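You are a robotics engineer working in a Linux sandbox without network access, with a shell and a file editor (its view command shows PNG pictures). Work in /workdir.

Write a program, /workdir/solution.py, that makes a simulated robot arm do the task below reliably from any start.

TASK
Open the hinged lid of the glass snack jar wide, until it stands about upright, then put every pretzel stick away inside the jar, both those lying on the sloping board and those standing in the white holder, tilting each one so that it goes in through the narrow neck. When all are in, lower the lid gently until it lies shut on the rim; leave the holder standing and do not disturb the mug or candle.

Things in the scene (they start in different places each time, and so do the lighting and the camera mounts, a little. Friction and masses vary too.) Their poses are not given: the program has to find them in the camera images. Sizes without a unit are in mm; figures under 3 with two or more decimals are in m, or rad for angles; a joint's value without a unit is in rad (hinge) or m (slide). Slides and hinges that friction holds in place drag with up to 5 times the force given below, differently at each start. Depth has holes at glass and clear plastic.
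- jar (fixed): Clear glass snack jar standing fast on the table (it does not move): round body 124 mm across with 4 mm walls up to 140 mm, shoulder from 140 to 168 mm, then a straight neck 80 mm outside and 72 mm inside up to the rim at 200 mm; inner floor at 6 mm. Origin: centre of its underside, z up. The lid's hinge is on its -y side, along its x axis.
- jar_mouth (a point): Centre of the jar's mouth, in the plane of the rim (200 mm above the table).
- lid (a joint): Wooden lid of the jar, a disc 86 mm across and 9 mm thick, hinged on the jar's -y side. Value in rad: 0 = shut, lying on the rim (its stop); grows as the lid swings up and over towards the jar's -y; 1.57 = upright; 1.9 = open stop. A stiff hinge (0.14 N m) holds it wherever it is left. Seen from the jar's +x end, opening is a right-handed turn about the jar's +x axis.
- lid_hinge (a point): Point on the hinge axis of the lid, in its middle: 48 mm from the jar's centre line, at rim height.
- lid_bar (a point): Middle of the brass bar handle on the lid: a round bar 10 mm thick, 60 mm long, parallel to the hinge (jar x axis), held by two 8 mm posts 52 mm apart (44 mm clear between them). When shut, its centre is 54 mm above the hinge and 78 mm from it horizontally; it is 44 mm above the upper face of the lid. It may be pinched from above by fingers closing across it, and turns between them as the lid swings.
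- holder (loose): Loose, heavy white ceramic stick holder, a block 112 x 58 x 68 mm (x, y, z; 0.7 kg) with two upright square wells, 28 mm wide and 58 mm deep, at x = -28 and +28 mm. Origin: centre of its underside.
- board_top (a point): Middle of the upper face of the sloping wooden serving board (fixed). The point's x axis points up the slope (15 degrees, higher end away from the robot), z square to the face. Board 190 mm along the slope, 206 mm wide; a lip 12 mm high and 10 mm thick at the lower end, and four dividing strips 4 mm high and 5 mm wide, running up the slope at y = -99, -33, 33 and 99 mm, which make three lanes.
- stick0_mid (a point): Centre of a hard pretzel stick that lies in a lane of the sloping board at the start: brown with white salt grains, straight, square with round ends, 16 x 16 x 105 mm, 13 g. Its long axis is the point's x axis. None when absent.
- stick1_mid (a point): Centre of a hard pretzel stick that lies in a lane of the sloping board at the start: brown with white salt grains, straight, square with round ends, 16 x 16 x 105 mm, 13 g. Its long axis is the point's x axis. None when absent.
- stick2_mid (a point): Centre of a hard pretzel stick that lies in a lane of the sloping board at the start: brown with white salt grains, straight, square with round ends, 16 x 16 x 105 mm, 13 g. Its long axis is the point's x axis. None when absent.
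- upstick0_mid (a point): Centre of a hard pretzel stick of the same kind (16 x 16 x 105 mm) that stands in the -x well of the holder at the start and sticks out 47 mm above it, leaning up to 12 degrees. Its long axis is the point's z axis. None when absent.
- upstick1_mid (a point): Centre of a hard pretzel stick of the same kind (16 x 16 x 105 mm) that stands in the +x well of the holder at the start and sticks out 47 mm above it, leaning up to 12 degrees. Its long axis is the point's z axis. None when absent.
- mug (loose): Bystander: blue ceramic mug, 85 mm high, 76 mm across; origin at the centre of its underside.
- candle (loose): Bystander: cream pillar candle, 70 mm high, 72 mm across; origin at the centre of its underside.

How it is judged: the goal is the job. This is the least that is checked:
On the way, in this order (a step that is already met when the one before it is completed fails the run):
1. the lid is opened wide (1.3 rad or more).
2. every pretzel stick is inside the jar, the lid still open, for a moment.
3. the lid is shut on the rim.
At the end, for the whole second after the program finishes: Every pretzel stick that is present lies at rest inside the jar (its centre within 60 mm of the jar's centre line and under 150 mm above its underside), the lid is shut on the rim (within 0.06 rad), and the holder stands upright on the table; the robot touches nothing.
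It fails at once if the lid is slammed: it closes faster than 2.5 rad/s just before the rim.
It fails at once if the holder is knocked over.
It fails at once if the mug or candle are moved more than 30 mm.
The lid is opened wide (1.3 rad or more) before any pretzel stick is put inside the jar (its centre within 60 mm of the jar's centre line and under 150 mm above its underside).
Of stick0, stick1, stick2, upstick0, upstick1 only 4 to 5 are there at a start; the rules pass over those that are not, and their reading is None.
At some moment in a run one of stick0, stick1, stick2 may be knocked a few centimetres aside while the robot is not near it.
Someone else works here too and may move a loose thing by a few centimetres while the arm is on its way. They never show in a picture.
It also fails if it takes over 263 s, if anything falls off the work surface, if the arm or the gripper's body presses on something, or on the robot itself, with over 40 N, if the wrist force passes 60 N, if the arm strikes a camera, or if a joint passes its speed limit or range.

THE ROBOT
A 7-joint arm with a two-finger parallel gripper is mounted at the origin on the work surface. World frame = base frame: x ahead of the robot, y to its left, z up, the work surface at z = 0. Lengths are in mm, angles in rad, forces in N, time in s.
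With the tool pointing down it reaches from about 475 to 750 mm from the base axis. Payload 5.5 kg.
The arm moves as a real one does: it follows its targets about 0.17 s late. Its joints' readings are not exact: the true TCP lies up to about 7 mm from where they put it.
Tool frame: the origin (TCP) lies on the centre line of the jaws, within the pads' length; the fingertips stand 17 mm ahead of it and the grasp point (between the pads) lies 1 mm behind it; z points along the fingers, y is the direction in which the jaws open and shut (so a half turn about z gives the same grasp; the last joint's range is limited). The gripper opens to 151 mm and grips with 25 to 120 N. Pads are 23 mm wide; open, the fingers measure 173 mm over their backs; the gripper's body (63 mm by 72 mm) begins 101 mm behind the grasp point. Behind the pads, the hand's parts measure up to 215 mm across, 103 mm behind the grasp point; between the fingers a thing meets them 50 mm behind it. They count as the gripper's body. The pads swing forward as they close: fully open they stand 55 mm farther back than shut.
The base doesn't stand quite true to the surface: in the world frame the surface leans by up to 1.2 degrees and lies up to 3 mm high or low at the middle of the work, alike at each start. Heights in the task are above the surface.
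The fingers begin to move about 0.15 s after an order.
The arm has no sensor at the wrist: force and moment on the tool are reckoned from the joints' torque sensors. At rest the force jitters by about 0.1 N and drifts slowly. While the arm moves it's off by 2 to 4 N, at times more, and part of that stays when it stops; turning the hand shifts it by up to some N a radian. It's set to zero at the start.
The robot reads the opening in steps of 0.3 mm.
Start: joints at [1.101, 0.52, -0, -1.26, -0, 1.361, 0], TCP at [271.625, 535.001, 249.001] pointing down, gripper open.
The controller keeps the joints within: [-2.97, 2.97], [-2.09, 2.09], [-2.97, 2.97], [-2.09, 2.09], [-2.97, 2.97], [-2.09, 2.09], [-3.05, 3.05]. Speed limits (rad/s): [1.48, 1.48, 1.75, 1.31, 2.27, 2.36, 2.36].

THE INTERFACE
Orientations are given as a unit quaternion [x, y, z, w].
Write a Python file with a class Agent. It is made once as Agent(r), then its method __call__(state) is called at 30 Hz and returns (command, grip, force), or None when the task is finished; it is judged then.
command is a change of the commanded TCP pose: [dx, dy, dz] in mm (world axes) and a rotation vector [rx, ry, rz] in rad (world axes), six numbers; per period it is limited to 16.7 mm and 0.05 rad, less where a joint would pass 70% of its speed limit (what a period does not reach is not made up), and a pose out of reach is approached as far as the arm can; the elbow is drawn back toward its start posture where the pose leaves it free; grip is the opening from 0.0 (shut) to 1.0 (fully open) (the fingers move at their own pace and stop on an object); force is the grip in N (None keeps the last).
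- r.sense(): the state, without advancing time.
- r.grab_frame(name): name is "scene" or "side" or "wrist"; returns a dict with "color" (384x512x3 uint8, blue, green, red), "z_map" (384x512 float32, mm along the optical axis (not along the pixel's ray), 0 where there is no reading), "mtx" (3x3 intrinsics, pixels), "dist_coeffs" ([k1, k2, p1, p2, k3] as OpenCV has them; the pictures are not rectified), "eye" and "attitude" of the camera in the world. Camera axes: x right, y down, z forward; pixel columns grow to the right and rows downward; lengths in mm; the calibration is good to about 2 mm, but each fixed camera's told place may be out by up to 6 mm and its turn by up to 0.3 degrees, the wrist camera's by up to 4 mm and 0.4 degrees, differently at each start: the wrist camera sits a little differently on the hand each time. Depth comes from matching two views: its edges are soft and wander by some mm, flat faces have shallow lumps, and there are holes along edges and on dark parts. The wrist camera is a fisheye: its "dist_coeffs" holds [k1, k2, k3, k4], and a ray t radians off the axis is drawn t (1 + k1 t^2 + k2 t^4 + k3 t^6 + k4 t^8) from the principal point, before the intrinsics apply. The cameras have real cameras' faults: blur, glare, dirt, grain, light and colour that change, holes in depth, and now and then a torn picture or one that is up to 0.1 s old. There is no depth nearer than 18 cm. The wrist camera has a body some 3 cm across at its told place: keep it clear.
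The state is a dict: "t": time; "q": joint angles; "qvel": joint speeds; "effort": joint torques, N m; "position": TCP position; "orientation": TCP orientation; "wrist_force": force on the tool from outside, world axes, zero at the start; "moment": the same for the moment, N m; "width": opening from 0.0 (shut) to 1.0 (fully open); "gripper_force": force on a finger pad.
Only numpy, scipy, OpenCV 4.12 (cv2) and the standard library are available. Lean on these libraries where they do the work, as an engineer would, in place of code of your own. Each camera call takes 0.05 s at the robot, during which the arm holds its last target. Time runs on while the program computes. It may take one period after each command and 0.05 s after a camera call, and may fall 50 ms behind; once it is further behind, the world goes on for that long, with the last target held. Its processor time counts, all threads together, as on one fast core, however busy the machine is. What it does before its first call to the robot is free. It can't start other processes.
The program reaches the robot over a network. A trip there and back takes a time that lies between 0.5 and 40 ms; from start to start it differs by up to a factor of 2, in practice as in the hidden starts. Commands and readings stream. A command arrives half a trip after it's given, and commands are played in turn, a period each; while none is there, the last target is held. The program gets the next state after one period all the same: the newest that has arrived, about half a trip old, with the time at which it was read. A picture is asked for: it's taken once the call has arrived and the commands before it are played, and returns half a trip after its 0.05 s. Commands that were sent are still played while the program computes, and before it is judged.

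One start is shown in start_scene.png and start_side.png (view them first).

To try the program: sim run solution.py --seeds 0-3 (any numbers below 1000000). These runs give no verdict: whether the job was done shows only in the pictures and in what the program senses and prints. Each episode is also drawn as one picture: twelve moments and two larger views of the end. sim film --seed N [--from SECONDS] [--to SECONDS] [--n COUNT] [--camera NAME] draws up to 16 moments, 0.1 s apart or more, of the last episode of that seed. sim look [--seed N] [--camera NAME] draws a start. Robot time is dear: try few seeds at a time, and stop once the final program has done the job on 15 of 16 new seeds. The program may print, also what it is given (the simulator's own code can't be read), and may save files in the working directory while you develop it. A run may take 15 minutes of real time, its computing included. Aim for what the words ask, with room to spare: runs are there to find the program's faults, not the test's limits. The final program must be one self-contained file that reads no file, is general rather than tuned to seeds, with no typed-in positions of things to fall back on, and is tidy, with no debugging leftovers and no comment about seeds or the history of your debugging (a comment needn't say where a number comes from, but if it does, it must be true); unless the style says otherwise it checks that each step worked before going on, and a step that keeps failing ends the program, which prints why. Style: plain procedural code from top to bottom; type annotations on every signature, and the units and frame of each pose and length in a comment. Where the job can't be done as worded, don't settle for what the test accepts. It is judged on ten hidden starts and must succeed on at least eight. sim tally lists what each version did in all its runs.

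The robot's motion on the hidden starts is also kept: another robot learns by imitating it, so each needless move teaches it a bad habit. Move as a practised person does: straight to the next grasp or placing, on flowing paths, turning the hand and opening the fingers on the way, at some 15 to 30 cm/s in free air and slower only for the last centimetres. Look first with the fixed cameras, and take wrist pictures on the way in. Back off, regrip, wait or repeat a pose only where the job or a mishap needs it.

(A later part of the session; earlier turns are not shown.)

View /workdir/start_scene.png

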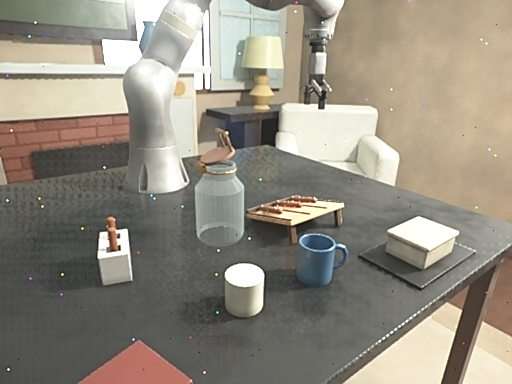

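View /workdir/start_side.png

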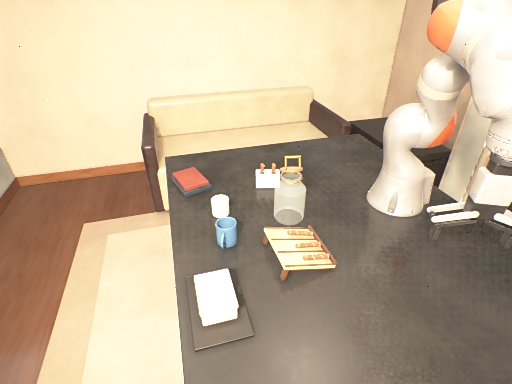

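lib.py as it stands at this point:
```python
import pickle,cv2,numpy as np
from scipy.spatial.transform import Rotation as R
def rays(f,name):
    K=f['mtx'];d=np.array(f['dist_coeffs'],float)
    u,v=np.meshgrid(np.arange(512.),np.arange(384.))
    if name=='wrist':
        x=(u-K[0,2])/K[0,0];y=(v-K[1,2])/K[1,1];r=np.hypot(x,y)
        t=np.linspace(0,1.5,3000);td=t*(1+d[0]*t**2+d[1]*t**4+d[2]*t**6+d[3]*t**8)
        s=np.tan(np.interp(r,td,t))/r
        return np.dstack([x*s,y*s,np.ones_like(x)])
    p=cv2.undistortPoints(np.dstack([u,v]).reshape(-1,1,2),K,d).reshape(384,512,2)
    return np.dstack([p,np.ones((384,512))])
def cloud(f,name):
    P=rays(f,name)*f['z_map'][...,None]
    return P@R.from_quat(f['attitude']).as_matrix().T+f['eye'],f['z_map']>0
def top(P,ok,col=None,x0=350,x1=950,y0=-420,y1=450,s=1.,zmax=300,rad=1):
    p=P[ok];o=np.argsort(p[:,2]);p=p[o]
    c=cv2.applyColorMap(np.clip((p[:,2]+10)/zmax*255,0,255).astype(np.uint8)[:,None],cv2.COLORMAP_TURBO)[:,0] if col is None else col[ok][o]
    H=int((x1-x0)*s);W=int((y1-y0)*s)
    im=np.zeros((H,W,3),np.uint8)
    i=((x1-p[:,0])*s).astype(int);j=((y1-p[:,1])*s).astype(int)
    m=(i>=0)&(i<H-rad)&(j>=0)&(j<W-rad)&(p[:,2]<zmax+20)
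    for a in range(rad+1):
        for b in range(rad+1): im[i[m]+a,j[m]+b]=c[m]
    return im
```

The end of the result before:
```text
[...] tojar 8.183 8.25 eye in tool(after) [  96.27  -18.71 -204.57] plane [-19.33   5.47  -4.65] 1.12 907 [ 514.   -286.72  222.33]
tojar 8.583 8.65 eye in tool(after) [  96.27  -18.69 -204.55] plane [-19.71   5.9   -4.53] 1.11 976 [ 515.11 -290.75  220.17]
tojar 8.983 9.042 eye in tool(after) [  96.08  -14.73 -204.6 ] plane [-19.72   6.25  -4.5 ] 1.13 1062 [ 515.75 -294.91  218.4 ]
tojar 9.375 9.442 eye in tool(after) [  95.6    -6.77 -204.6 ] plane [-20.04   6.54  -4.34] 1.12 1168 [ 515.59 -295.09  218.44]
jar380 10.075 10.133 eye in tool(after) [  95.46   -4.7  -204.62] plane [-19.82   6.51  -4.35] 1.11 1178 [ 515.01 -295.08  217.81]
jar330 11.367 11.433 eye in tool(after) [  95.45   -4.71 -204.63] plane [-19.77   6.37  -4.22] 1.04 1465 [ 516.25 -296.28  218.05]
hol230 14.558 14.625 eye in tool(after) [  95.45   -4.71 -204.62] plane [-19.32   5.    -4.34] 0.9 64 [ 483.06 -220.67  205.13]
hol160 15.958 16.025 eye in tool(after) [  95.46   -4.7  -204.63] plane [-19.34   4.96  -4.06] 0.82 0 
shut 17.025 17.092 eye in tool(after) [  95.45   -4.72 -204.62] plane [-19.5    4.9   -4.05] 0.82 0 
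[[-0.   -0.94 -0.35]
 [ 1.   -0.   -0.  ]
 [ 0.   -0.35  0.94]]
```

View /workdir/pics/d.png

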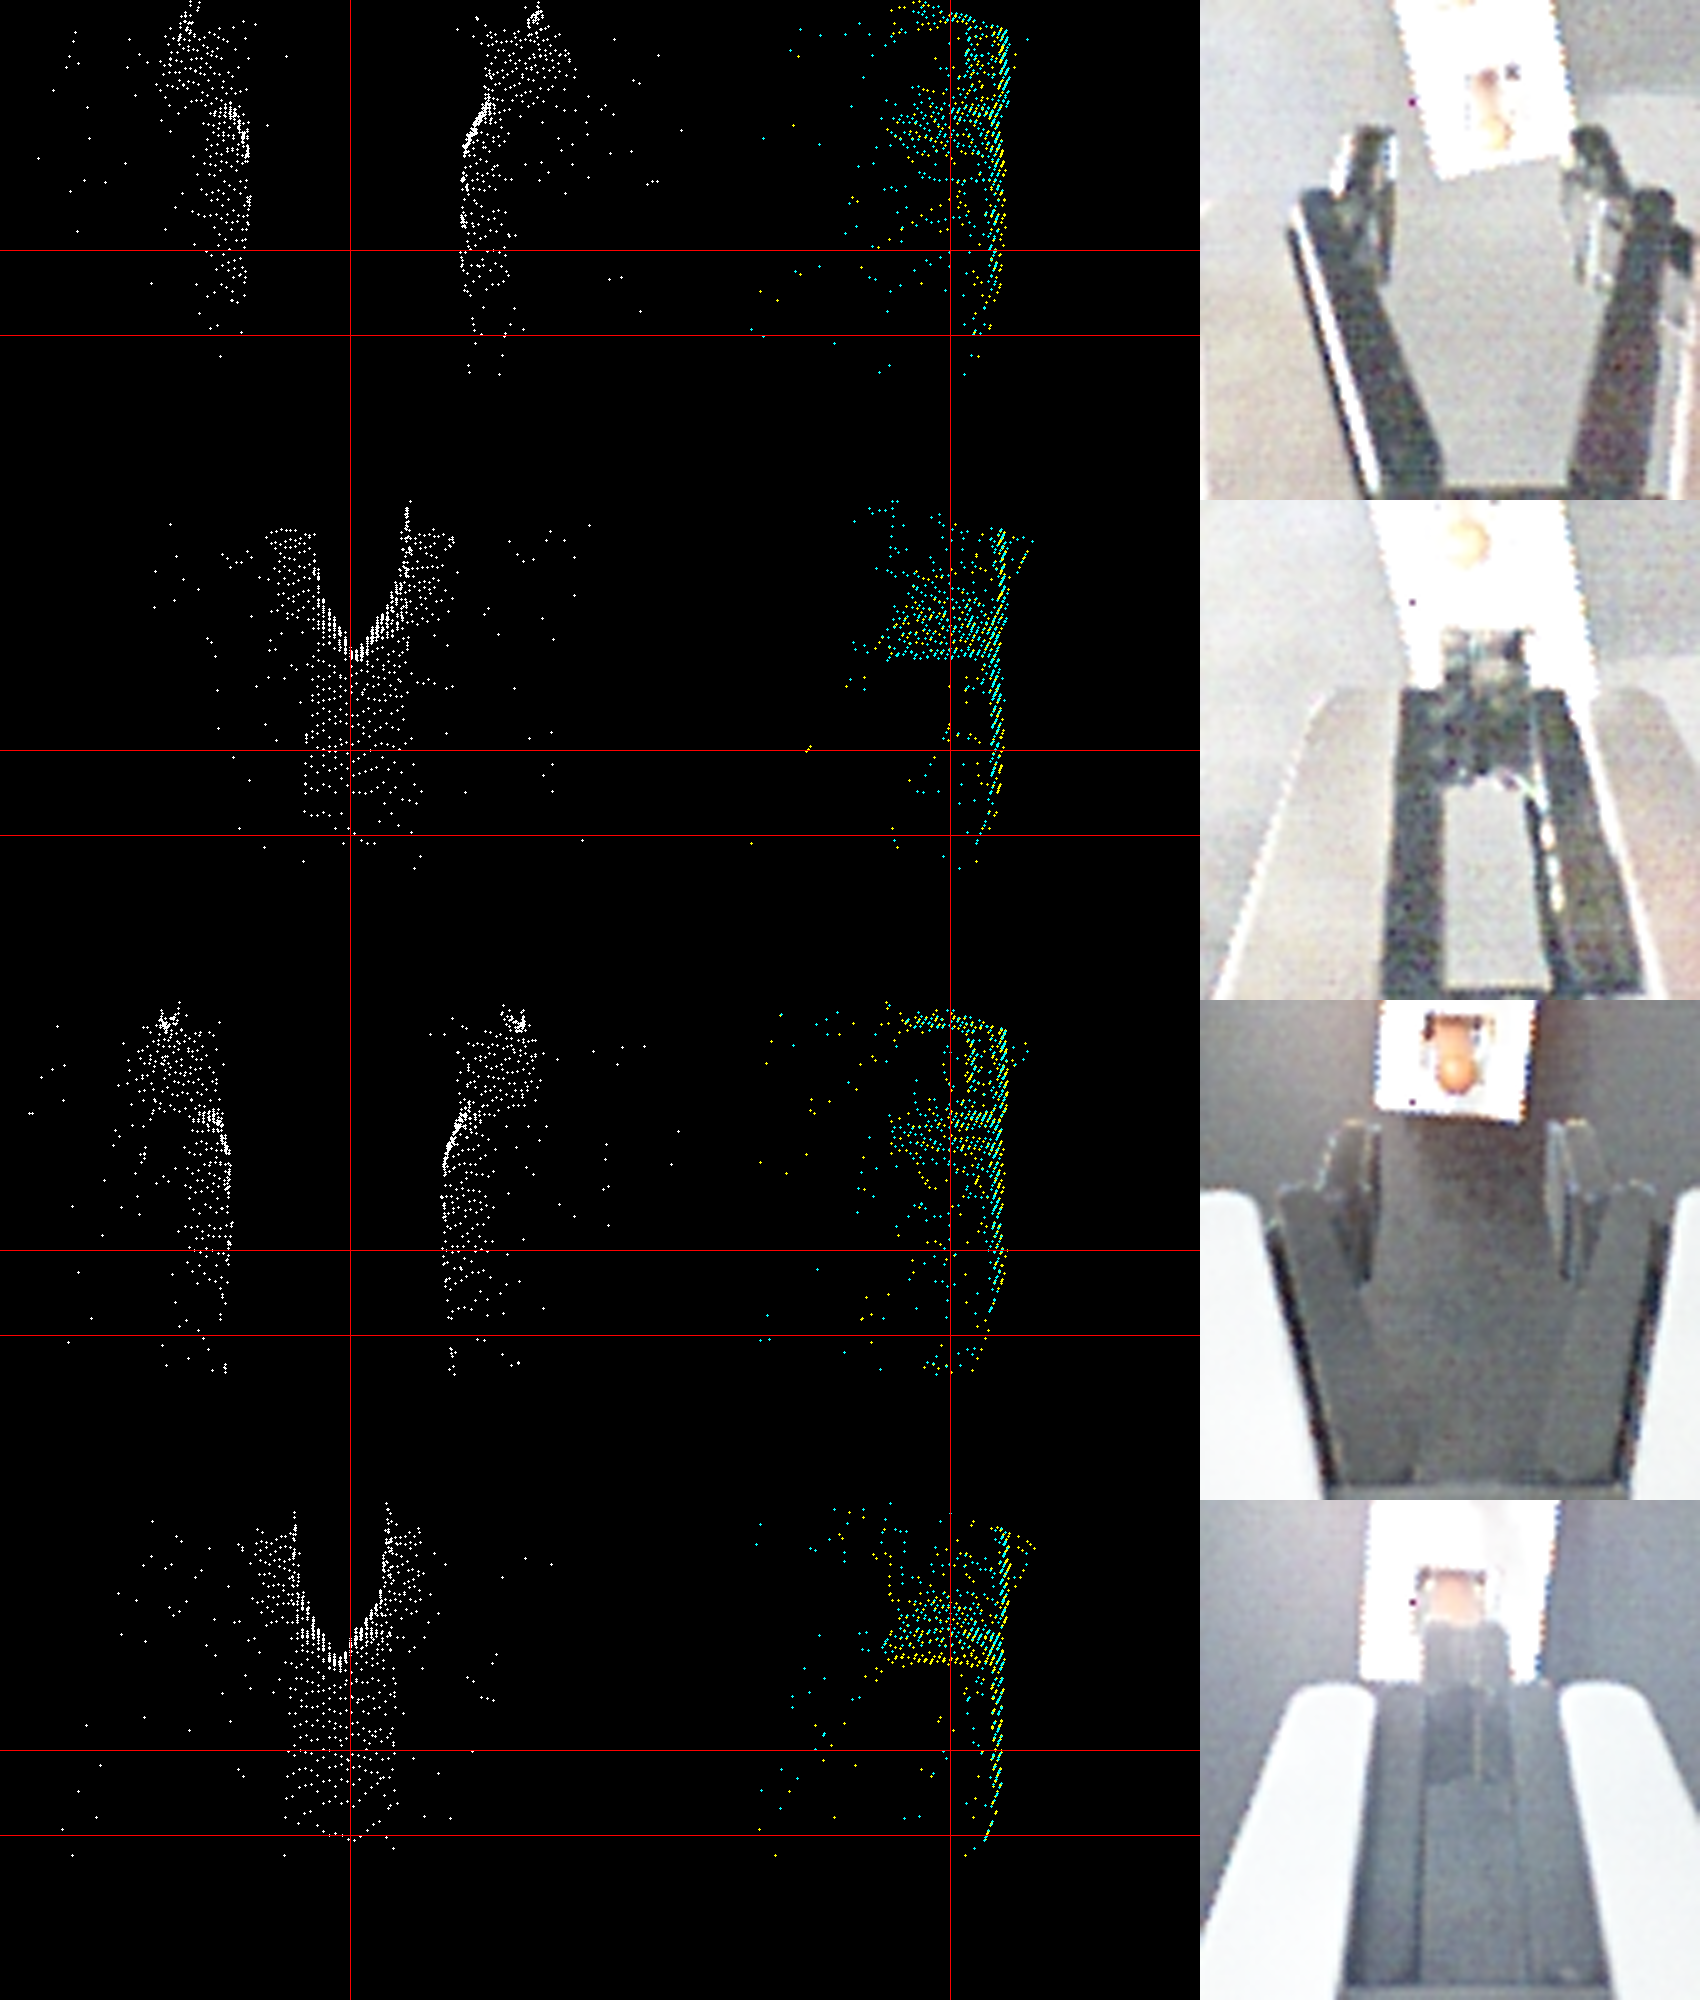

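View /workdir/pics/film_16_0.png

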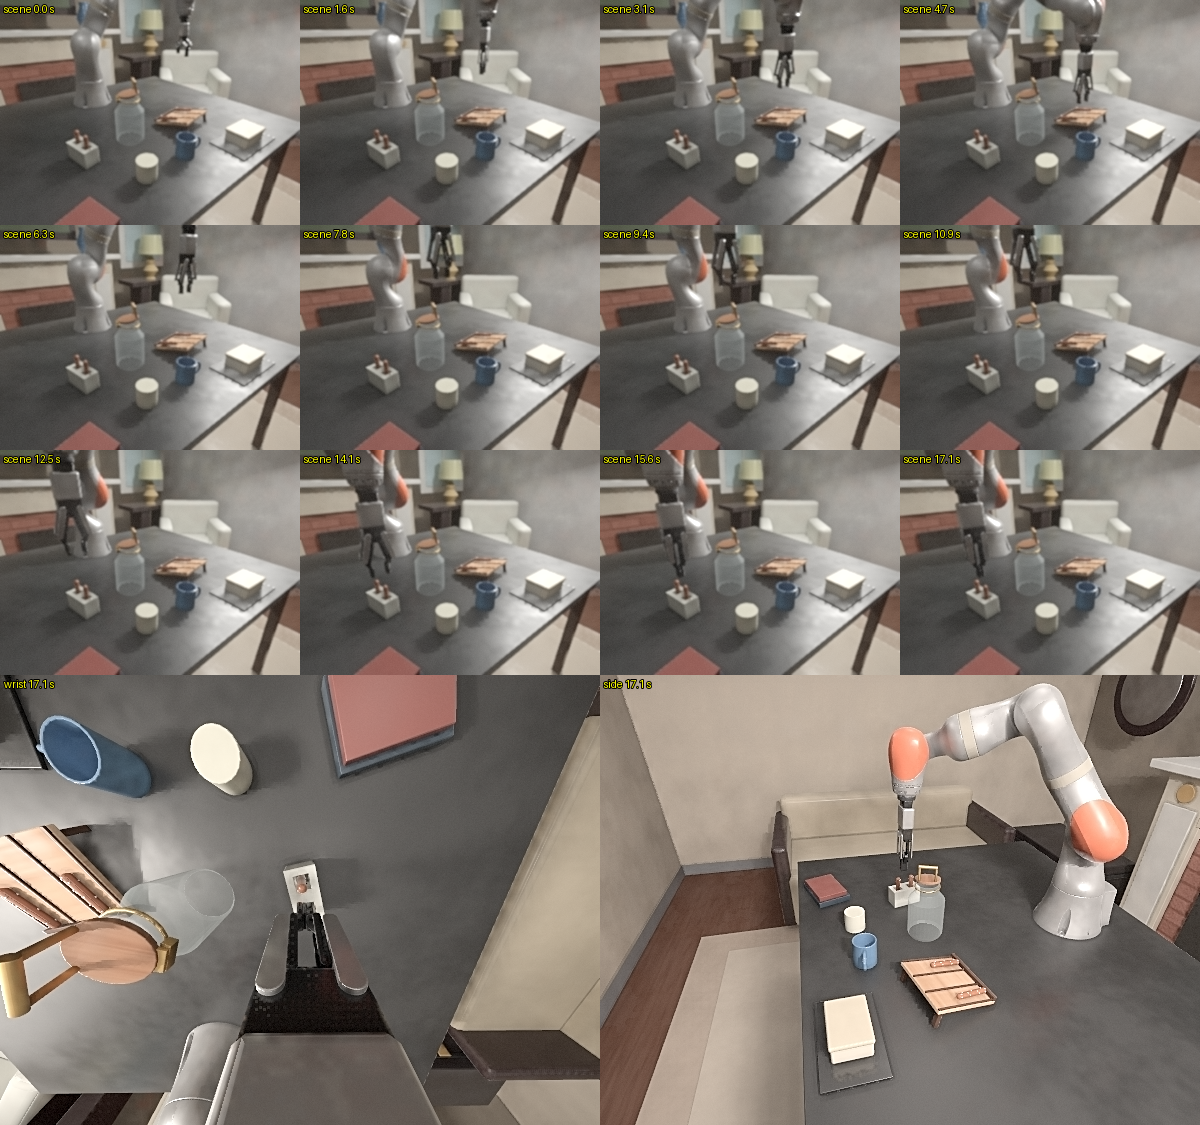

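```bash
cd /workdir; cat > v.py <<'E'
from lib import *
ims=[]
for s in (0,1):
  log,fr=pickle.load(open(f'data/survey{s}.pkl','rb'))
  row=[]
  for tag,n,f,a,b in fr:
    if n!='wrist' or tag!='jar330': continue
    P,ok=cloud(f,n)
    c=[(544,-61),(516,-296)][s]
    z=f['z_map']; rng=cv2.dilate(z,np.ones((3,3)))-cv2.erode(z,np.ones((3,3)))
    m=ok&(np.hypot(P[...,0]-c[0],P[...,1]-c[1])<75)&(P[...,2]>150)&(P[...,2]<305)
    yaw=[-.33,.33][s]
    p=R.from_euler('z',-yaw).apply(P[m]-[*c,200]); g=rng[m]
    im=np.zeros((600,1950,3),np.uint8)
    for t,k in zip(p,g):
        col=(255,255,255) if k<8 else (0,255,0) if k<20 else (0,0,255)
        cv2.circle(im,(int(325+t[1]*4),int(420-t[2]*4)),1,col,-1)
        cv2.circle(im,(int(975+t[0]*4),int(420-t[2]*4)),1,col,-1)
        cv2.circle(im,(int(1625+t[1]*4),int(300-t[0]*4)),1,col if t[2]<45 else (255,128,0),-1)
    ims.append(im)
cv2.imwrite('pics/d.png',np.vstack(ims))
ims=[]
for s in (0,1):
  log,fr=pickle.load(open(f'data/survey{s}.pkl','rb'))
  row=[]
  for tag,n,f,a,b in [x for x in fr if x[1]=='wrist' and x[0] in('board200','board120','jar380')][1:]+[x for x in fr if x[1]=='side'][:1]:
    P,ok=cloud(f,n)
    m=ok&(np.hypot(P[...,0]-570,P[...,1]-230)<80)&(P[...,2]>15)&(P[...,2]<90)
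    p=P[m];A=np.c_[p[:,:2],np.ones(len(p))];w=np.ones(len(p),bool)
    for k in range(8):
        c=np.linalg.lstsq(A[w],p[w,2],rcond=None)[0];e=A@c-p[:,2];w=abs(e)<2*e[w].std()
    print(tag,n,np.degrees(np.arctan(np.hypot(*c[:2]))),np.degrees(np.arctan2(c[1],c[0])),c@[570,230,1],e[w].std())
    Q=P.copy();Q[...,2]=(P[...,2]-P[...,0]*c[0]-P[...,1]*c[1]-c[2])*4+10
    row.append(top(Q,ok&(P[...,2]>10),x0=440,x1=690,y0=100,y1=370,s=1.8,zmax=100,rad=3))
  ims.append(np.hstack(row))
cv2.imwrite('pics/e.png',np.vstack(ims))
E
python3 v.py
```

View /workdir/pics/d.png

View /workdir/pics/e.png

```text
board200 wrist 13.899280489757858 14.529585994883732 44.39137286477502 0.6493408219414015
board120 wrist 13.932947251892974 14.463990581776772 44.25429061743952 0.5800415335367485
jar380 wrist 13.796681995795858 13.685218953857454 46.05201030247356 1.0170126650392928
start side 13.000502911435394 11.855782559304561 43.03425660540046 1.7697829427627403
board200 wrist 13.85589956363054 -5.781707551690906 61.64833521944955 0.6286501608569506
board120 wrist 13.75208104505659 -6.120520814165509 61.80709836877706 0.5406228132889167
jar380 wrist 12.894532207675663 -5.664303235594115 62.01821041813156 0.9499550291225601
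start side 11.010333940445769 -11.50184998515133 61.520684400968115 1.5509057782902895
```

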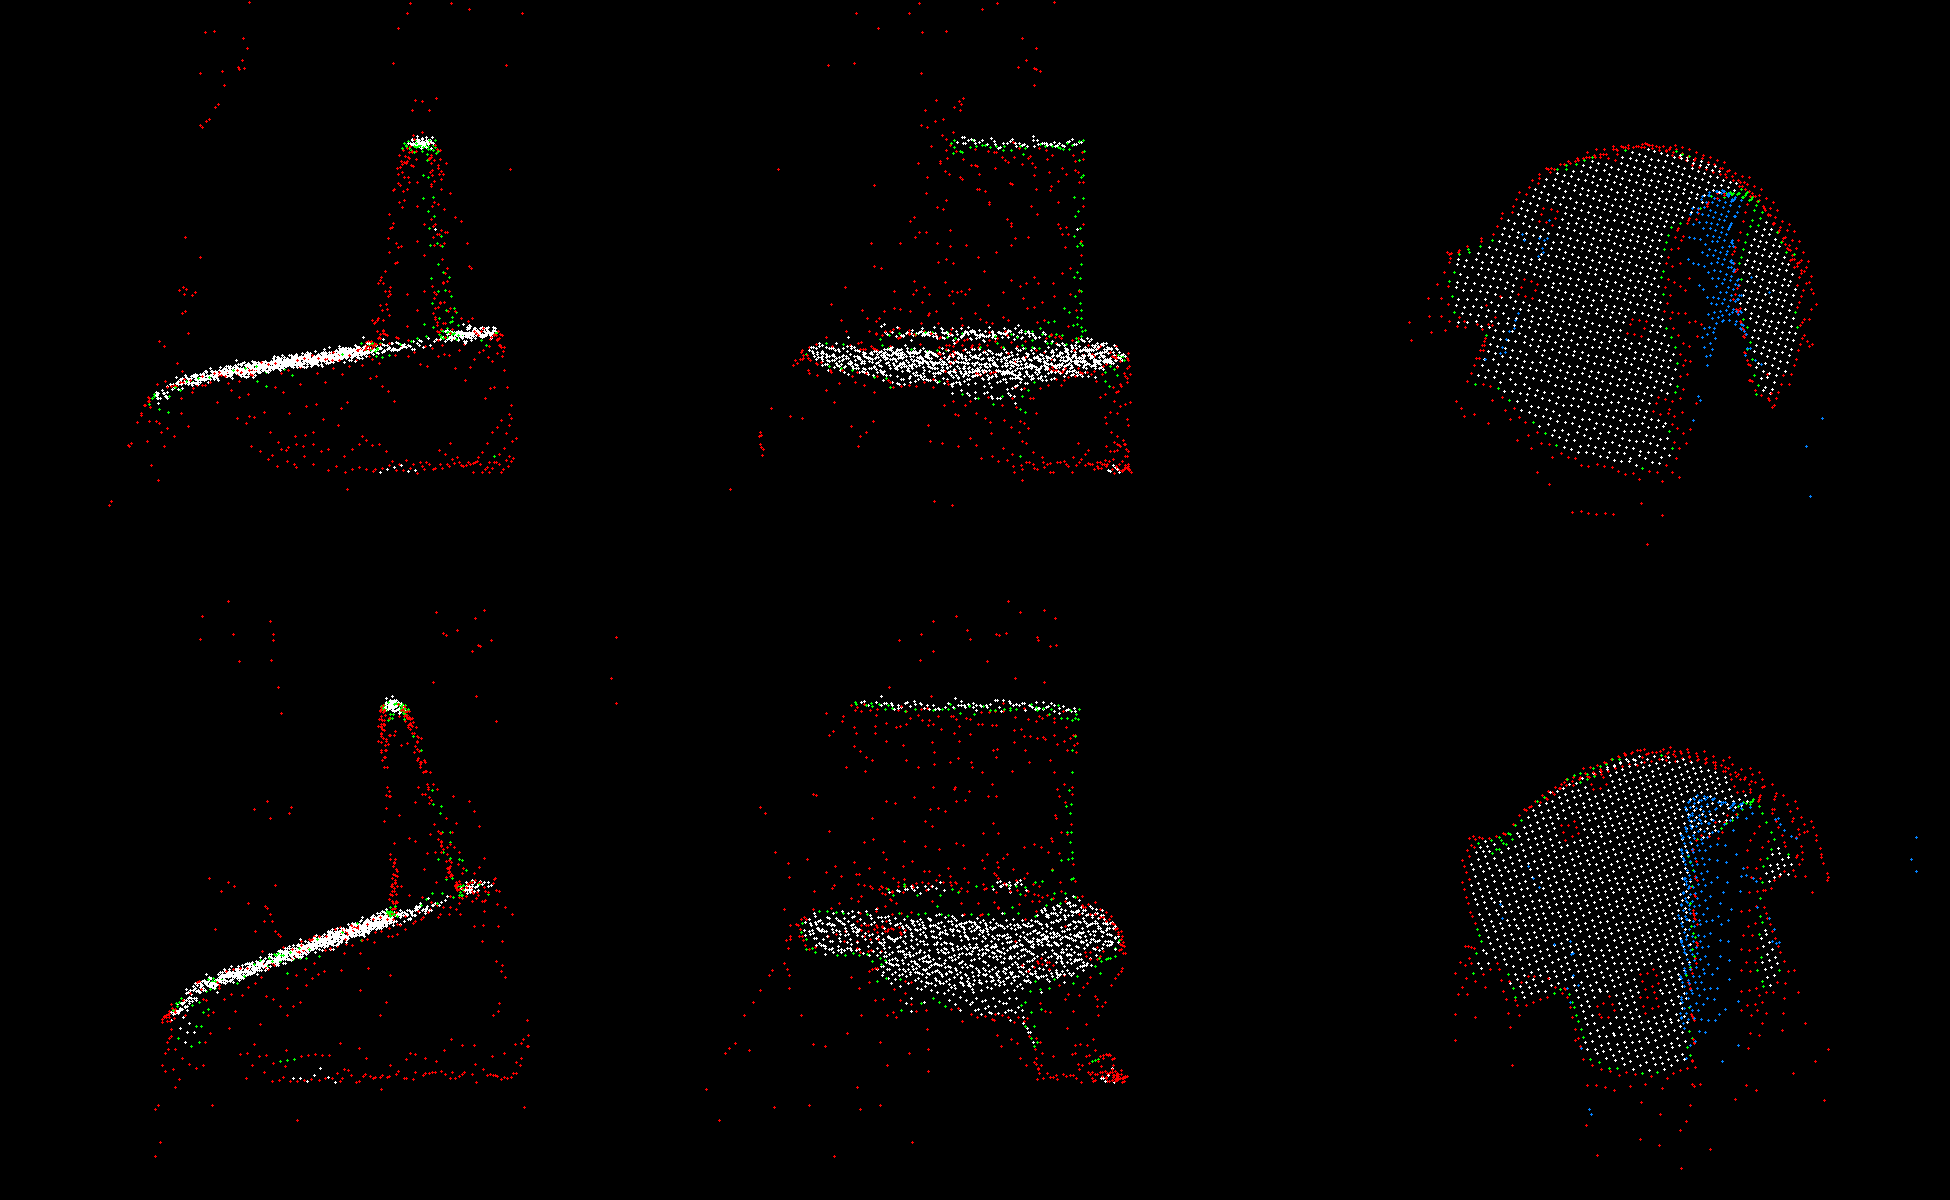

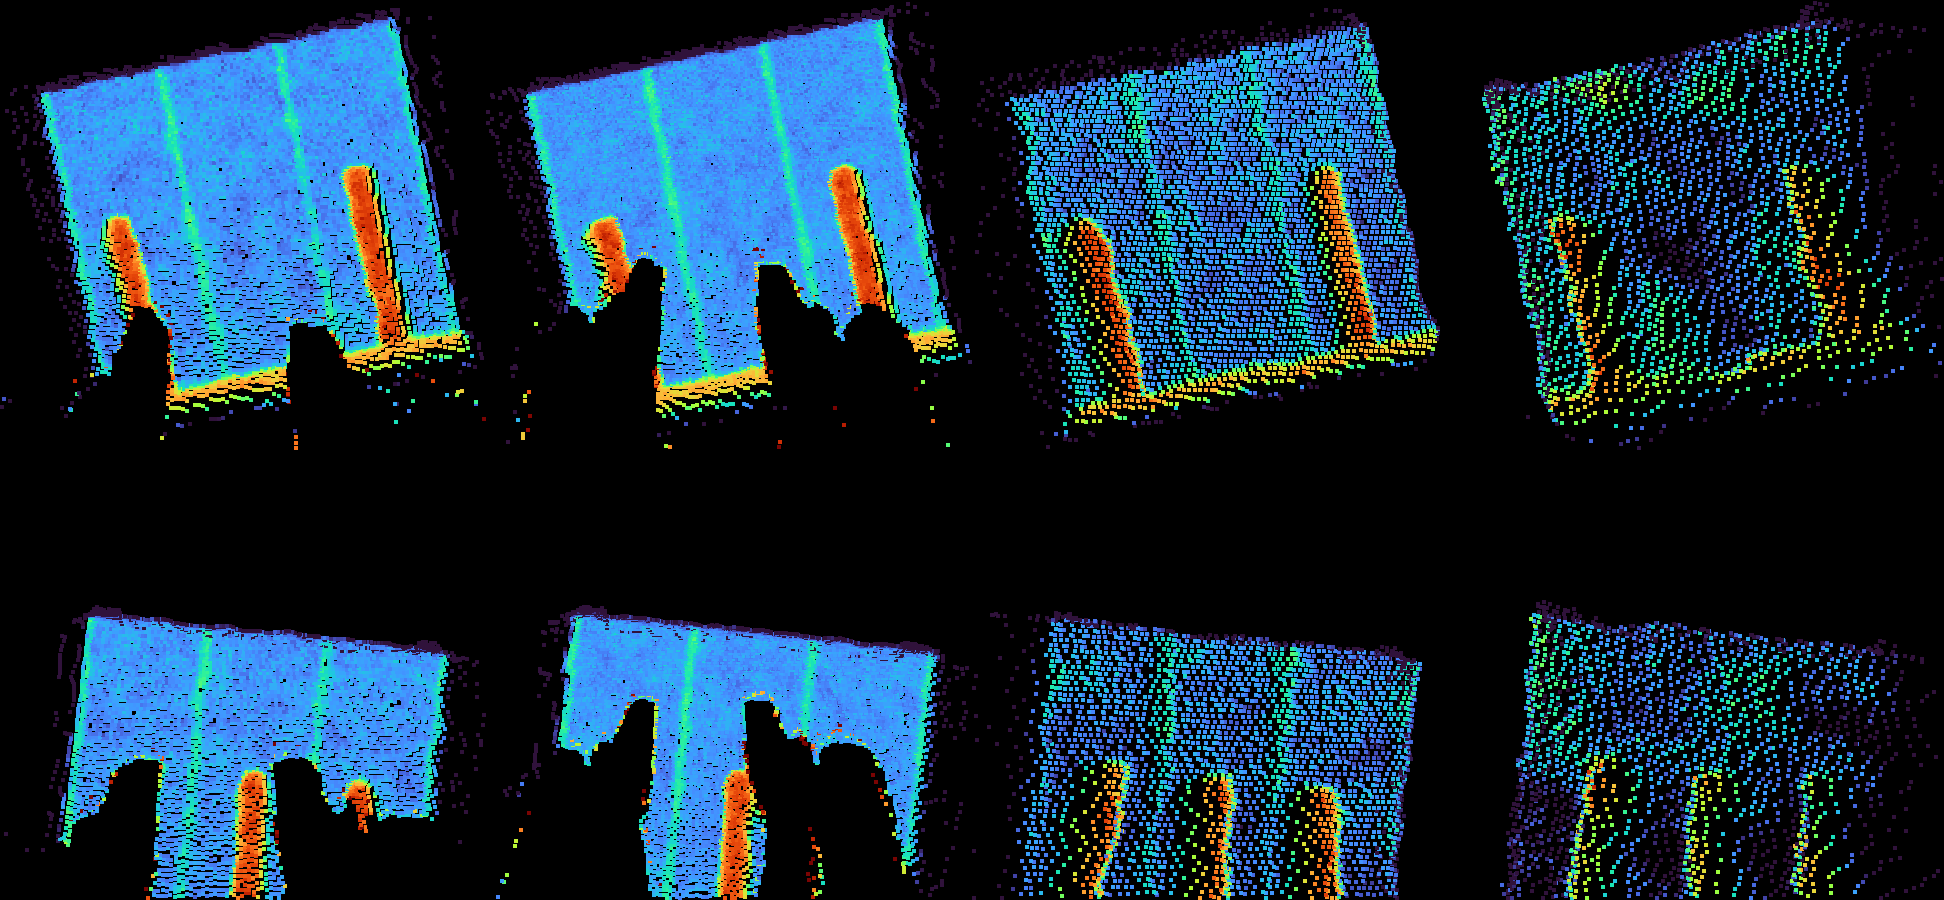

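```bash
cd /workdir; cat > part1.py <<'E'
"""Open the snack jar, put every pretzel stick into it and shut the lid again.

Lengths are in mm, angles in rad, forces in N and times in s. Unless a comment says otherwise, poses are
in the table frame: the robot's base frame, levelled so that the work surface is the plane z = 0.
Steps that take robot time are generators that yield one command per control period.
"""
from dataclasses import dataclass, field
from typing import Any, Callable, Generator, Optional

import cv2
import numpy as np
from scipy.optimize import least_squares
from scipy.spatial.transform import Rotation

Array = np.ndarray
Command = tuple[Array, float, float]  # pose change (mm, rad, world axes), opening (0 to 1), grip (N)
Steps = Generator[Command, None, Any]

PERIOD = 1 / 30  # s
UP = np.array([0.0, 0.0, 1.0])

# The things, mm.
RIM_HEIGHT = 200.0
NECK_RADIUS = 36.0  # inside
HINGE = np.array([0.0, -48.0, 0.0])  # jar frame: origin at the centre of the mouth, x along the hinge
BAR = np.array([0.0, 78.0, 54.0])  # lid frame: origin on the hinge, axes as the jar's when shut
HOLDER_SIZE = (112.0, 58.0)  # holder x and y
HOLDER_HEIGHT = 68.0
WELLS = (-28.0, 28.0)  # holder x
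BOARD_SIZE = (206.0, 184.0)  # across and along the slope, seen from above
STICK_LENGTH = 105.0
STICK_WIDTH = 16.0
FEWEST_STICKS = 4

# The hand, mm, tool frame.
FULL_OPENING = 151.0
FINGERTIP = 17.0  # ahead of the TCP


class StepFailed(Exception):
    """A step could not be done; the message says why."""


@dataclass
class Pose:
    position: Array  # mm
    rotation: Rotation


@dataclass
class Jar:
    mouth: Pose  # the jar frame
    lid: float  # rad, 0 = shut


@dataclass
class Stick:
    grasp: Pose  # TCP pose in which to close the fingers on it
    tip: Array  # the end that goes into the jar first, mm
    opening: float  # finger gap on the way in, mm


@dataclass
class Arm:
    robot: Any
    state: dict  # newest readings, world frame
    target: Pose  # commanded TCP pose
    level: Rotation = field(default_factory=Rotation.identity)  # world axes to table axes
    velocity: Array = field(default_factory=lambda: np.zeros(6))  # of the target, mm/s, see pose_error
    opening: float = FULL_OPENING  # commanded finger gap, mm
    floors: list[float] = field(default_factory=list)  # z of the surface in each wrist picture, mm
    rays: dict[str, Array] = field(default_factory=dict)  # per camera, see pixel_rays


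# ---------------------------------------------------------------- geometry

def to_local(frame: Pose, points: Array) -> Array:
    """Points (mm) as seen in the given frame."""
    return (points - frame.position) @ frame.rotation.as_matrix()


def from_local(frame: Pose, points: Array) -> Array:
    """Points (mm) of the given frame as seen from outside it."""
    return frame.position + frame.rotation.apply(points)


def shifted(pose: Pose, offset: Array) -> Pose:
    """The pose moved by offset (mm)."""
    return Pose(pose.position + offset, pose.rotation)


def heading(vector: Array) -> float:
    """Direction (rad) of a vector seen from above."""
    return float(np.arctan2(vector[1], vector[0]))


def yaw_of(pose: Pose) -> float:
    """Direction (rad) of a pose's x axis seen from above."""
    return heading(pose.rotation.apply([1, 0, 0]))


def hand_down(yaw: float, tilt: float = 0.0) -> Rotation:
    """Tool pointing down with its camera side (x) towards yaw, the fingers swung that way by tilt (rad)."""
    return Rotation.from_euler("ZYX", [yaw, -tilt, np.pi])


def bar_position(jar: Jar, lid: float) -> Array:
    """Middle of the bar handle (mm) at a lid angle (rad)."""
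    return from_local(jar.mouth, HINGE + Rotation.from_euler("x", lid).apply(BAR))


def fit_plane(points: Array) -> Array:
    """(a, b, c) of the plane z = a x + b y + c (mm) on which most of the points lie."""
    points = points[::len(points) // 3000 + 1]
    terms = np.column_stack([points[:, :2], np.ones(len(points))])
    inliers = np.ones(len(points), bool)
    for _ in range(8):
        plane = np.linalg.lstsq(terms[inliers], points[inliers, 2], rcond=None)[0]
        errors = np.abs(terms @ plane - points[:, 2])
        inliers = errors <= 2.5 * np.median(errors)
    return plane


def blobs(points: Array, cell: float, fewest: int) -> list[Array]:
    """Groups of at least `fewest` points that hang together in x and y on a grid of `cell` mm."""
    if len(points) < fewest:
        return []
    rows, columns = ((points[:, :2] - points[:, :2].min(0)) / cell).astype(int).T
    grid = np.zeros((rows.max() + 1, columns.max() + 1), np.uint8)
    grid[rows, columns] = 1
    labels = cv2.connectedComponents(grid)[1][rows, columns]
    return [points[labels == label] for label in np.flatnonzero(np.bincount(labels) >= fewest)]


def outline(points: Array) -> tuple[Array, Array, float]:
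    """Smallest rectangle round the points from above: centre (mm), (long, short) sides (mm), yaw (rad).

    The yaw is that of the long side, taken away from the robot.
    """
    centre, sides, degrees = cv2.minAreaRect(points[:, :2].astype(np.float32))
    yaw = np.radians(degrees) + (np.pi / 2 if sides[1] > sides[0] else 0.0)
    yaw = (yaw + np.pi / 2) % np.pi - np.pi / 2
    return np.array([*centre, 0.0]), np.array([max(sides), min(sides)]), float(yaw)


# ---------------------------------------------------------------- cameras

def pixel_rays(frame: dict, fisheye: bool) -> Array:
    """Each pixel's ray in camera axes, scaled to z = 1."""
    rows, columns = np.indices(frame["z_map"].shape, np.float32)
    pixels = np.dstack([columns, rows]).reshape(-1, 1, 2)
    undistort = cv2.fisheye.undistortPoints if fisheye else cv2.undistortPoints
    flat = undistort(pixels, frame["mtx"], np.asarray(frame["dist_coeffs"], float))
    return np.dstack([flat.reshape(*rows.shape, 2), np.ones_like(rows)])


def depth_points(arm: Arm, camera: str, max_step: float) -> Array:
    """Take a picture; its points (mm) over the work area, without those on depth steps over max_step (mm)."""
    frame = arm.robot.grab_frame(camera)
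    if camera not in arm.rays:
        arm.rays[camera] = pixel_rays(frame, camera == "wrist")
    depth = frame["z_map"]
    window = np.ones((3, 3), np.uint8)
    steps = cv2.dilate(depth, window) - cv2.erode(np.where(depth > 0, depth, np.float32(1e6)), window)
    good = (depth > 0) & (steps < max_step)
    axes = (arm.level * Rotation.from_quat(frame["attitude"])).as_matrix()
    points = (arm.rays[camera][good] * depth[good][:, None]) @ axes.T + arm.level.apply(frame["eye"])
    x, y, z = points.T
    return points[(x > 330) & (x < 850) & (np.abs(y) < 480) & (z > -30) & (z < 330)]


def table_plane(points: Array) -> Array:
    """The work surface as fit_plane gives it."""
    low = points[np.abs(points[:, 2]) < 30]
    if len(low) < 500:
        raise StepFailed("the work surface is not in the picture")
    return fit_plane(low)


def flattened(points: Array, plane: Array) -> Array:
    """The points with z replaced by their height (mm) over the plane."""
    return np.column_stack([points[:, :2], points[:, 2] - points[:, :2] @ plane[:2] - plane[2]])


# ---------------------------------------------------------------- finding things

def jar_from(values: Array) -> Jar:
    """Jar from the x, y, z of its mouth (mm), its yaw and its lid angle (rad)."""
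    return Jar(Pose(values[:3], Rotation.from_euler("z", values[3])), float(values[4]))


def lid_misfit(values: Array, points: Array) -> Array:
    """Distance (mm) of each point from the lid's disc and handle, and last the rim's height error."""
    jar = jar_from(values)
    lid = Pose(from_local(jar.mouth, HINGE), jar.mouth.rotation * Rotation.from_euler("x", jar.lid))
    x, y, z = to_local(lid, points).T
    beyond_edge = np.hypot(x, y + HINGE[1]) - 42.0
    disc = np.hypot(np.maximum(beyond_edge, 0), z - np.where(beyond_edge > 0, np.clip(z, 1, 10), 10))
    bar = np.sqrt(np.maximum(np.abs(x) - 25, 0) ** 2 + (y - BAR[1]) ** 2 + (z - BAR[2]) ** 2) - 4.0
    posts = np.sqrt((np.abs(x) - 26) ** 2 + (y - BAR[1]) ** 2 + (z - np.clip(z, 10, BAR[2])) ** 2) - 4.0
    return np.append(np.minimum(disc, np.abs(np.minimum(bar, posts))), values[2] - RIM_HEIGHT)


def fit_jar(points: Array, guess: Jar, scale: float) -> tuple[Jar, float]:
    """Fit the lid to the points near a guess; also gives the share of them within 2 * scale (mm) of it."""
    local = to_local(guess.mouth, points)
    points = points[(np.hypot(local[:, 0], local[:, 1]) < 70) & (local[:, 2] > 0) & (local[:, 2] < 110)]
    if len(points) < 60:
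        return guess, 0.0
    start = np.array([*guess.mouth.position, yaw_of(guess.mouth), guess.lid])
    fit = least_squares(lid_misfit, start, args=(points[::len(points) // 900 + 1],), loss="cauchy",
                        f_scale=scale, x_scale=[1, 1, 1, 0.02, 0.02], ftol=1e-4, max_nfev=25)
    return jar_from(fit.x), float(np.mean(np.abs(fit.fun) < 2 * scale))


def find_jar(points: Array) -> Jar:
    """The jar, by its lid: the glass gives no depth, and nothing else on the table is as tall."""
    tall = blobs(points[(points[:, 2] > RIM_HEIGHT - 5) & (points[:, 2] < RIM_HEIGHT + 110)], 12.0, 60)
    fits = [fit_jar(blob, jar_from(np.array([*np.median(blob[:, :2], 0), RIM_HEIGHT, yaw, 0.3])), 2.0)
            for blob in tall for yaw in np.linspace(-np.pi, np.pi, 6, endpoint=False)]
    fits = [fit for fit in fits if fit[0].lid > -0.1 and fit[1] > 0.6]
    if not fits:
        raise StepFailed("the jar's lid was not found")
    return max(fits, key=lambda fit: fit[1])[0]


def best_outline(groups: list[Array], size: tuple[float, float], tolerance: float) -> Optional[Array]:
    """The group whose outline is nearest to size (long, short; mm), if within tolerance (mm)."""
    errors = [np.abs(outline(group)[1] - size).max() for group in groups]
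    return groups[int(np.argmin(errors))] if errors and min(errors) < tolerance else None


def find_holder(points: Array) -> Optional[Pose]:
    """The holder's frame (origin on the table), by the outline of its upper part."""
    upper = points[(points[:, 2] > HOLDER_HEIGHT - 12) & (points[:, 2] < HOLDER_HEIGHT + 8)]
    groups = [group for group in blobs(upper, 7.0, 60) if np.median(group[:, 2]) > HOLDER_HEIGHT - 4]
    top = best_outline(groups, HOLDER_SIZE, 18.0)
    if top is None:
        return None
    centre, _, yaw = outline(top)
    return Pose(centre, Rotation.from_euler("z", yaw))


def board_frame(face: Array, centre: Array) -> Pose:
    """Frame on the plane through the points of the face, over centre (mm): x up the slope, z square to it."""
    a, b, c = fit_plane(face)
    rotation = Rotation.from_euler("ZY", [np.arctan2(b, a), -np.arctan(np.hypot(a, b))])
    return Pose(np.array([centre[0], centre[1], a * centre[0] + b * centre[1] + c]), rotation)


def find_board(points: Array) -> Optional[Pose]:
    """The frame in the middle of the board's upper face, by its outline."""
    face = best_outline(blobs(points[(points[:, 2] > 14) & (points[:, 2] < 100)], 9.0, 500), BOARD_SIZE, 45.0)
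    return None if face is None else board_frame(face, outline(face)[0])
E
cat > t1.py <<'E'
import pickle,time
exec(open('part1.py').read())
np.set_printoptions(precision=1,suppress=True,linewidth=160)
class Rb:
    def __init__(s,d): s.d=d;s.k=0
    def grab_frame(s,n): return s.d[n][s.k]
for i in range(12):
  d=pickle.load(open(f'data/start{i}.pkl','rb'))
  arm=Arm(Rb(d),{},None)
  for k in range(2):
    arm.robot.k=k
    t=time.time()
    sc=depth_points(arm,'scene',25); sc=flattened(sc,table_plane(sc))
    sd=depth_points(arm,'side',35); sd=flattened(sd,table_plane(sd))
    t1=time.time()
    j=find_jar(sc); t2=time.time(); q=fit_jar(sc,j,2.)[1]
    h=find_holder(sc); b=find_board(sd)
    print(i,'jar',j.mouth.position,round(np.degrees(yaw_of(j.mouth)),1),round(j.lid,2),round(q,2),'hol',h and (h.position[:2],round(np.degrees(yaw_of(h)))),'board',b and (b.position,b.rotation.as_euler('ZYX',degrees=True)[:2]),round(t1-t,2),round(t2-t1,2))
for s in (0,1):
  log,fr=pickle.load(open(f'data/survey{s}.pkl','rb'))
  arm=Arm(Rb({}),{},None)
  arm.robot.d={'scene':[fr[0][2]]}
  sc=depth_points(arm,'scene',25); pl=table_plane(sc); j=find_jar(flattened(sc,pl))
  arm.level=Rotation.align_vectors([UP],[[-pl[0],-pl[1],1]])[0]
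  for tag,n,f,a,b in fr:
    if tag in('tojar','jar380','jar330','hol230','hol160') and n=='wrist':
      arm.robot.d={n:[f]}
      t=time.time();p=depth_points(arm,n,12); t1=time.time()
      pl=table_plane(p); p[:,2]-=pl@[*b['position'][:2],1]
      jj,q=fit_jar(p,j,1.);t2=time.time()
      h=find_holder(p); bb=find_board(p)
      print(tag,jj.mouth.position,round(np.degrees(yaw_of(jj.mouth)),1),round(jj.lid,3),round(q,2),'hol',h and (h.position[:2],round(np.degrees(yaw_of(h)))),'board',bb and (bb.position,bb.rotation.as_euler('ZYX',degrees=True)[:2]),round(t1-t,3),round(t2-t1,3))
E
OMP_NUM_THREADS=1 python3 t1.py
```

```text
0 jar [545.6 -55.9 198.3] -13.1 0.17 0.88 hol (array([ 559.5, -270.6]), 14) board (array([571.3, 239.4,  44.5]), array([ 10.9, -14.3])) 0.08 0.15
0 jar [546.3 -55.2 198.5] -6.6 0.17 0.88 hol (array([ 555.7, -269.1]), 14) board (array([571.7, 238.2,  44.9]), array([ 11.6, -13.9])) 0.04 0.1
1 jar [ 519.6 -290.4  197.6] 24.4 0.35 0.92 hol (array([537.8, -25.6]), -3) board (array([494.6, 232. ,  46.3]), array([-11.6, -12.3])) 0.09 0.12
1 jar [ 518.9 -290.5  196.1] 22.4 0.36 0.92 hol (array([532.2, -24. ]), -3) board (array([496.3, 229.6,  46.5]), array([-10.2, -12.7])) 0.05 0.12
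2 jar [ 493.8 -287.3  195.9] 7.9 0.36 0.92 hol (array([491.3, -51.8]), -18) board (array([505.4, 212. ,  44.1]), array([ -1.1, -13.9])) 0.09 0.11
2 jar [ 494.3 -288.1  196.3] 6.8 0.35 0.91 hol (array([491.3, -55. ]), -17) board (array([508.5, 215.4,  44.8]), array([  0. , -14.2])) 0.04 0.1
3 jar [508.2 -51.7 194.2] -6.8 0.26 0.93 hol (array([ 545.4, -276.2]), -25) board (array([557.8, 224.3,  46.3]), array([ -5.9, -12.9])) 0.09 0.13
3 jar [508.6 -53.8 195.6] 4.6 0.23 0.9 hol (array([ 542.4, -274.9]), -26) board (array([555.6, 223.8,  46.2]), array([ -8.5, -12.4])) 0.05 0.13
4 jar [576.3 -43.7 198.1] -10.9 0.21 0.89 hol (array([ 538.2, -286.6]), -18) board (array([535.4, 234.2,  46.4]), array([ -5., -13.])) 0.08 0.11
4 jar [577.9 -45.7 199.5] -9.6 0.17 0.87 hol (array([ 535. , -287.2]), -18) board (array([536.5, 232.7,  46.3]), array([ -3.8, -13.2])) 0.04 0.13
5 jar [ 491.9 -294.3  197.6] 2.5 0.21 0.92 hol (array([563.5, -29.3]), -26) board (array([570.8, 223.4,  45.7]), array([ -4.9, -13.3])) 0.08 0.11
5 jar [ 493.2 -295.   197.1] 3.5 0.22 0.92 hol (array([566.6, -31. ]), -28) board (array([574.2, 220.3,  45.3]), array([ -3.8, -13.4])) 0.04 0.11
6 jar [539.  -50.9 198.3] -1.8 0.34 0.9 hol (array([ 581. , -277.2]), -9) board (array([502.2, 195.7,  47.5]), array([-22.9, -12.9])) 0.08 0.12
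6 jar [539.  -51.5 198.4] -0.6 0.34 0.9 hol None board (array([504.9, 195.8,  47.6]), array([-23.3, -12.8])) 0.04 0.12
7 jar [ 515.2 -272.4  196.9] -3.6 0.35 0.93 hol (array([541.8, -27.6]), 20) board (array([531.7, 206. ,  45.1]), array([-10.8, -13.9])) 0.08 0.11
7 jar [ 515.6 -272.   196.7] -4.2 0.35 0.93 hol (array([544.5, -30.5]), 21) board (array([532.9, 205.7,  44.8]), array([ -9.3, -14. ])) 0.04 0.18
8 jar [523.7 -26.3 197.6] 13.7 0.17 0.9 hol (array([ 573. , -287.9]), -7) board (array([529.5, 195.6,  43.7]), array([-10.2, -15.2])) 0.09 0.14
8 jar [526.4 -26.5 198.5] 18.4 0.14 0.89 hol (array([ 573.3, -287.7]), -6) board (array([532.2, 202.3,  44.7]), array([-11.7, -14.8])) 0.04 0.12
9 jar [ 555.4 -271.9  196.9] 15.4 0.38 0.91 hol (array([565.4, -54. ]), 24) board (array([529. , 211.4,  44.3]), array([-16.3, -13.2])) 0.07 0.12
9 jar [ 556.6 -272.4  197. ] 13.7 0.38 0.9 hol (array([568.4, -48.7]), 24) board (array([524.2, 208.9,  44.2]), array([-16.2, -13.6])) 0.04 0.14
10 jar [580.9 -53.3 199.3] -13.5 0.05 0.88 hol (array([ 528.4, -294.2]), 21) board (array([570.3, 233.9,  45.2]), array([  1.1, -13. ])) 0.08 0.13
10 jar [580.9 -52.4 199.9] -13.4 0.05 0.88 hol (array([ 533.4, -290.8]), 25) board (array([567.3, 238.9,  44.5]), array([  2.2, -13.2])) 0.04 0.1
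11 jar [494.  -54.5 196.5] -6.1 0.2 0.87 hol (array([ 490.3, -272.9]), -20) board (array([550.8, 205. ,  44.8]), array([  4.8, -12.7])) 0.08 0.11
11 jar [492.1 -49.9 196.9] -3.3 0.21 0.94 hol (array([ 491.8, -272.1]), -20) board (array([548.3, 207.4,  44.9]), array([  5.8, -12.4])) 0.05 0.13
tojar [539.  -52.5 201.4] -26.8 0.139 0.85 hol (array([ 557.4, -271.5]), 7) board (array([569.7, 233.1,  44.8]), array([ 11.5, -14.7])) 0.037 0.023
tojar [541.5 -52.9 200.4] -24.4 0.153 0.88 hol (array([ 553.6, -273.8]), 13) board (array([569.3, 233. ,  44.6]), array([ 11.3, -14.8])) 0.016 0.036
tojar [541.8 -53.  200. ] -23.8 0.156 0.92 hol (array([ 553.8, -273.3]), 14) board (array([569.5, 232.6,  44.6]), array([ 11.3, -14.7])) 0.018 0.02
tojar [540.8 -54.5 199.8] -20.2 0.154 0.94 hol (array([ 555.7, -269.9]), 11) board (array([567.7, 233.1,  44.2]), array([ 12.3, -14.6])) 0.017 0.019
tojar [537.4 -52.6 199.7] -21.8 0.158 0.95 hol (array([ 555.9, -274.1]), 12) board (array([567.6, 232.9,  44.5]), array([ 11.7, -14.6])) 0.019 0.024
jar380 [540.3 -53.7 199.4] -22.4 0.164 0.94 hol (array([ 552.6, -269.4]), 12) board (array([566.3, 232.4,  44.1]), array([ 11.1, -14.7])) 0.02 0.02
jar330 [540.7 -55.  199.4] -21.6 0.159 0.96 hol (array([ 553.6, -270. ]), 14) board (array([567.1, 230.8,  44.1]), array([ 11.9, -14.7])) 0.023 0.02
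hol230 [540.7 -59.6 198.7] -23.0 0.16 0.86 hol (array([ 551.2, -272.5]), 14) board (array([571.4, 230.2,  45.6]), array([ 12.2, -14.6])) 0.019 0.024
hol160 [537.3 -63.5 197.4] -23.2 0.169 0.81 hol (array([ 555.2, -271.7]), 12) board None 0.019 0.026
tojar [ 510.5 -286.3  203.5] 20.3 0.332 0.79 hol (array([525. , -24.8]), -2) board (array([495.2, 232. ,  44.9]), array([ -6.8, -14.4])) 0.034 0.028
tojar [ 509.5 -287.2  203.1] 21.8 0.323 0.79 hol (array([527.5, -21.8]), -7) board (array([497.8, 232.8,  45.4]), array([ -7.2, -14.5])) 0.016 0.027
tojar [ 510.4 -285.1  202.6] 23.7 0.33 0.85 hol (array([527.7, -24.2]), -5) board (array([493.6, 234.7,  44.1]), array([ -7. , -14.5])) 0.015 0.024
tojar [ 509.3 -285.1  201.8] 23.8 0.333 0.84 hol (array([527.1, -25.5]), -6) board (array([497.1, 234.6,  44.9]), array([ -7.1, -14.5])) 0.015 0.024
tojar [ 509.8 -283.3  202. ] 22.5 0.328 0.88 hol (array([526.5, -23.6]), -8) board (array([496. , 233.9,  44.9]), array([ -7.6, -14.2])) 0.014 0.031
tojar [ 510.9 -283.   201.1] 22.7 0.339 0.93 hol (array([526.8, -22.6]), -8) board (array([495.8, 234.6,  45.2]), array([ -6.5, -14. ])) 0.016 0.02
tojar [ 505.9 -286.9  200.2] 20.8 0.333 0.96 hol (array([524.3, -21.4]), -4) board (array([496.1, 236.6,  45.5]), array([ -6.7, -14. ])) 0.014 0.036
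tojar [ 505.2 -285.4  200.6] 21.5 0.34 0.9 hol (array([523.5, -26.4]), 1) board (array([495.6, 236.9,  45.4]), array([ -7.2, -14.2])) 0.015 0.019
jar380 [ 507.9 -284.9  200.1] 21.8 0.343 0.91 hol (array([527.3, -24.2]), -6) board (array([493.3, 234.7,  44.8]), array([ -6.9, -13.9])) 0.014 0.024
jar330 [ 506.3 -285.6  200.2] 21.8 0.344 0.9 hol (array([526.7, -20.5]), -6) board (array([497.7, 234.2,  45.9]), array([ -6.8, -14. ])) 0.016 0.025
hol230 [ 505.3 -286.2  201.7] 21.9 0.335 0.86 hol (array([524.5, -24.3]), -5) board (array([497.2, 234. ,  44.8]), array([ -6.8, -14.3])) 0.015 0.051
hol160 [ 519.6 -290.4  197.6] 24.4 0.347 0.0 hol (array([526.3, -24. ]), -4) board (array([496.7, 233.9,  44.7]), array([ -6.5, -14.2])) 0.015 0.01
```

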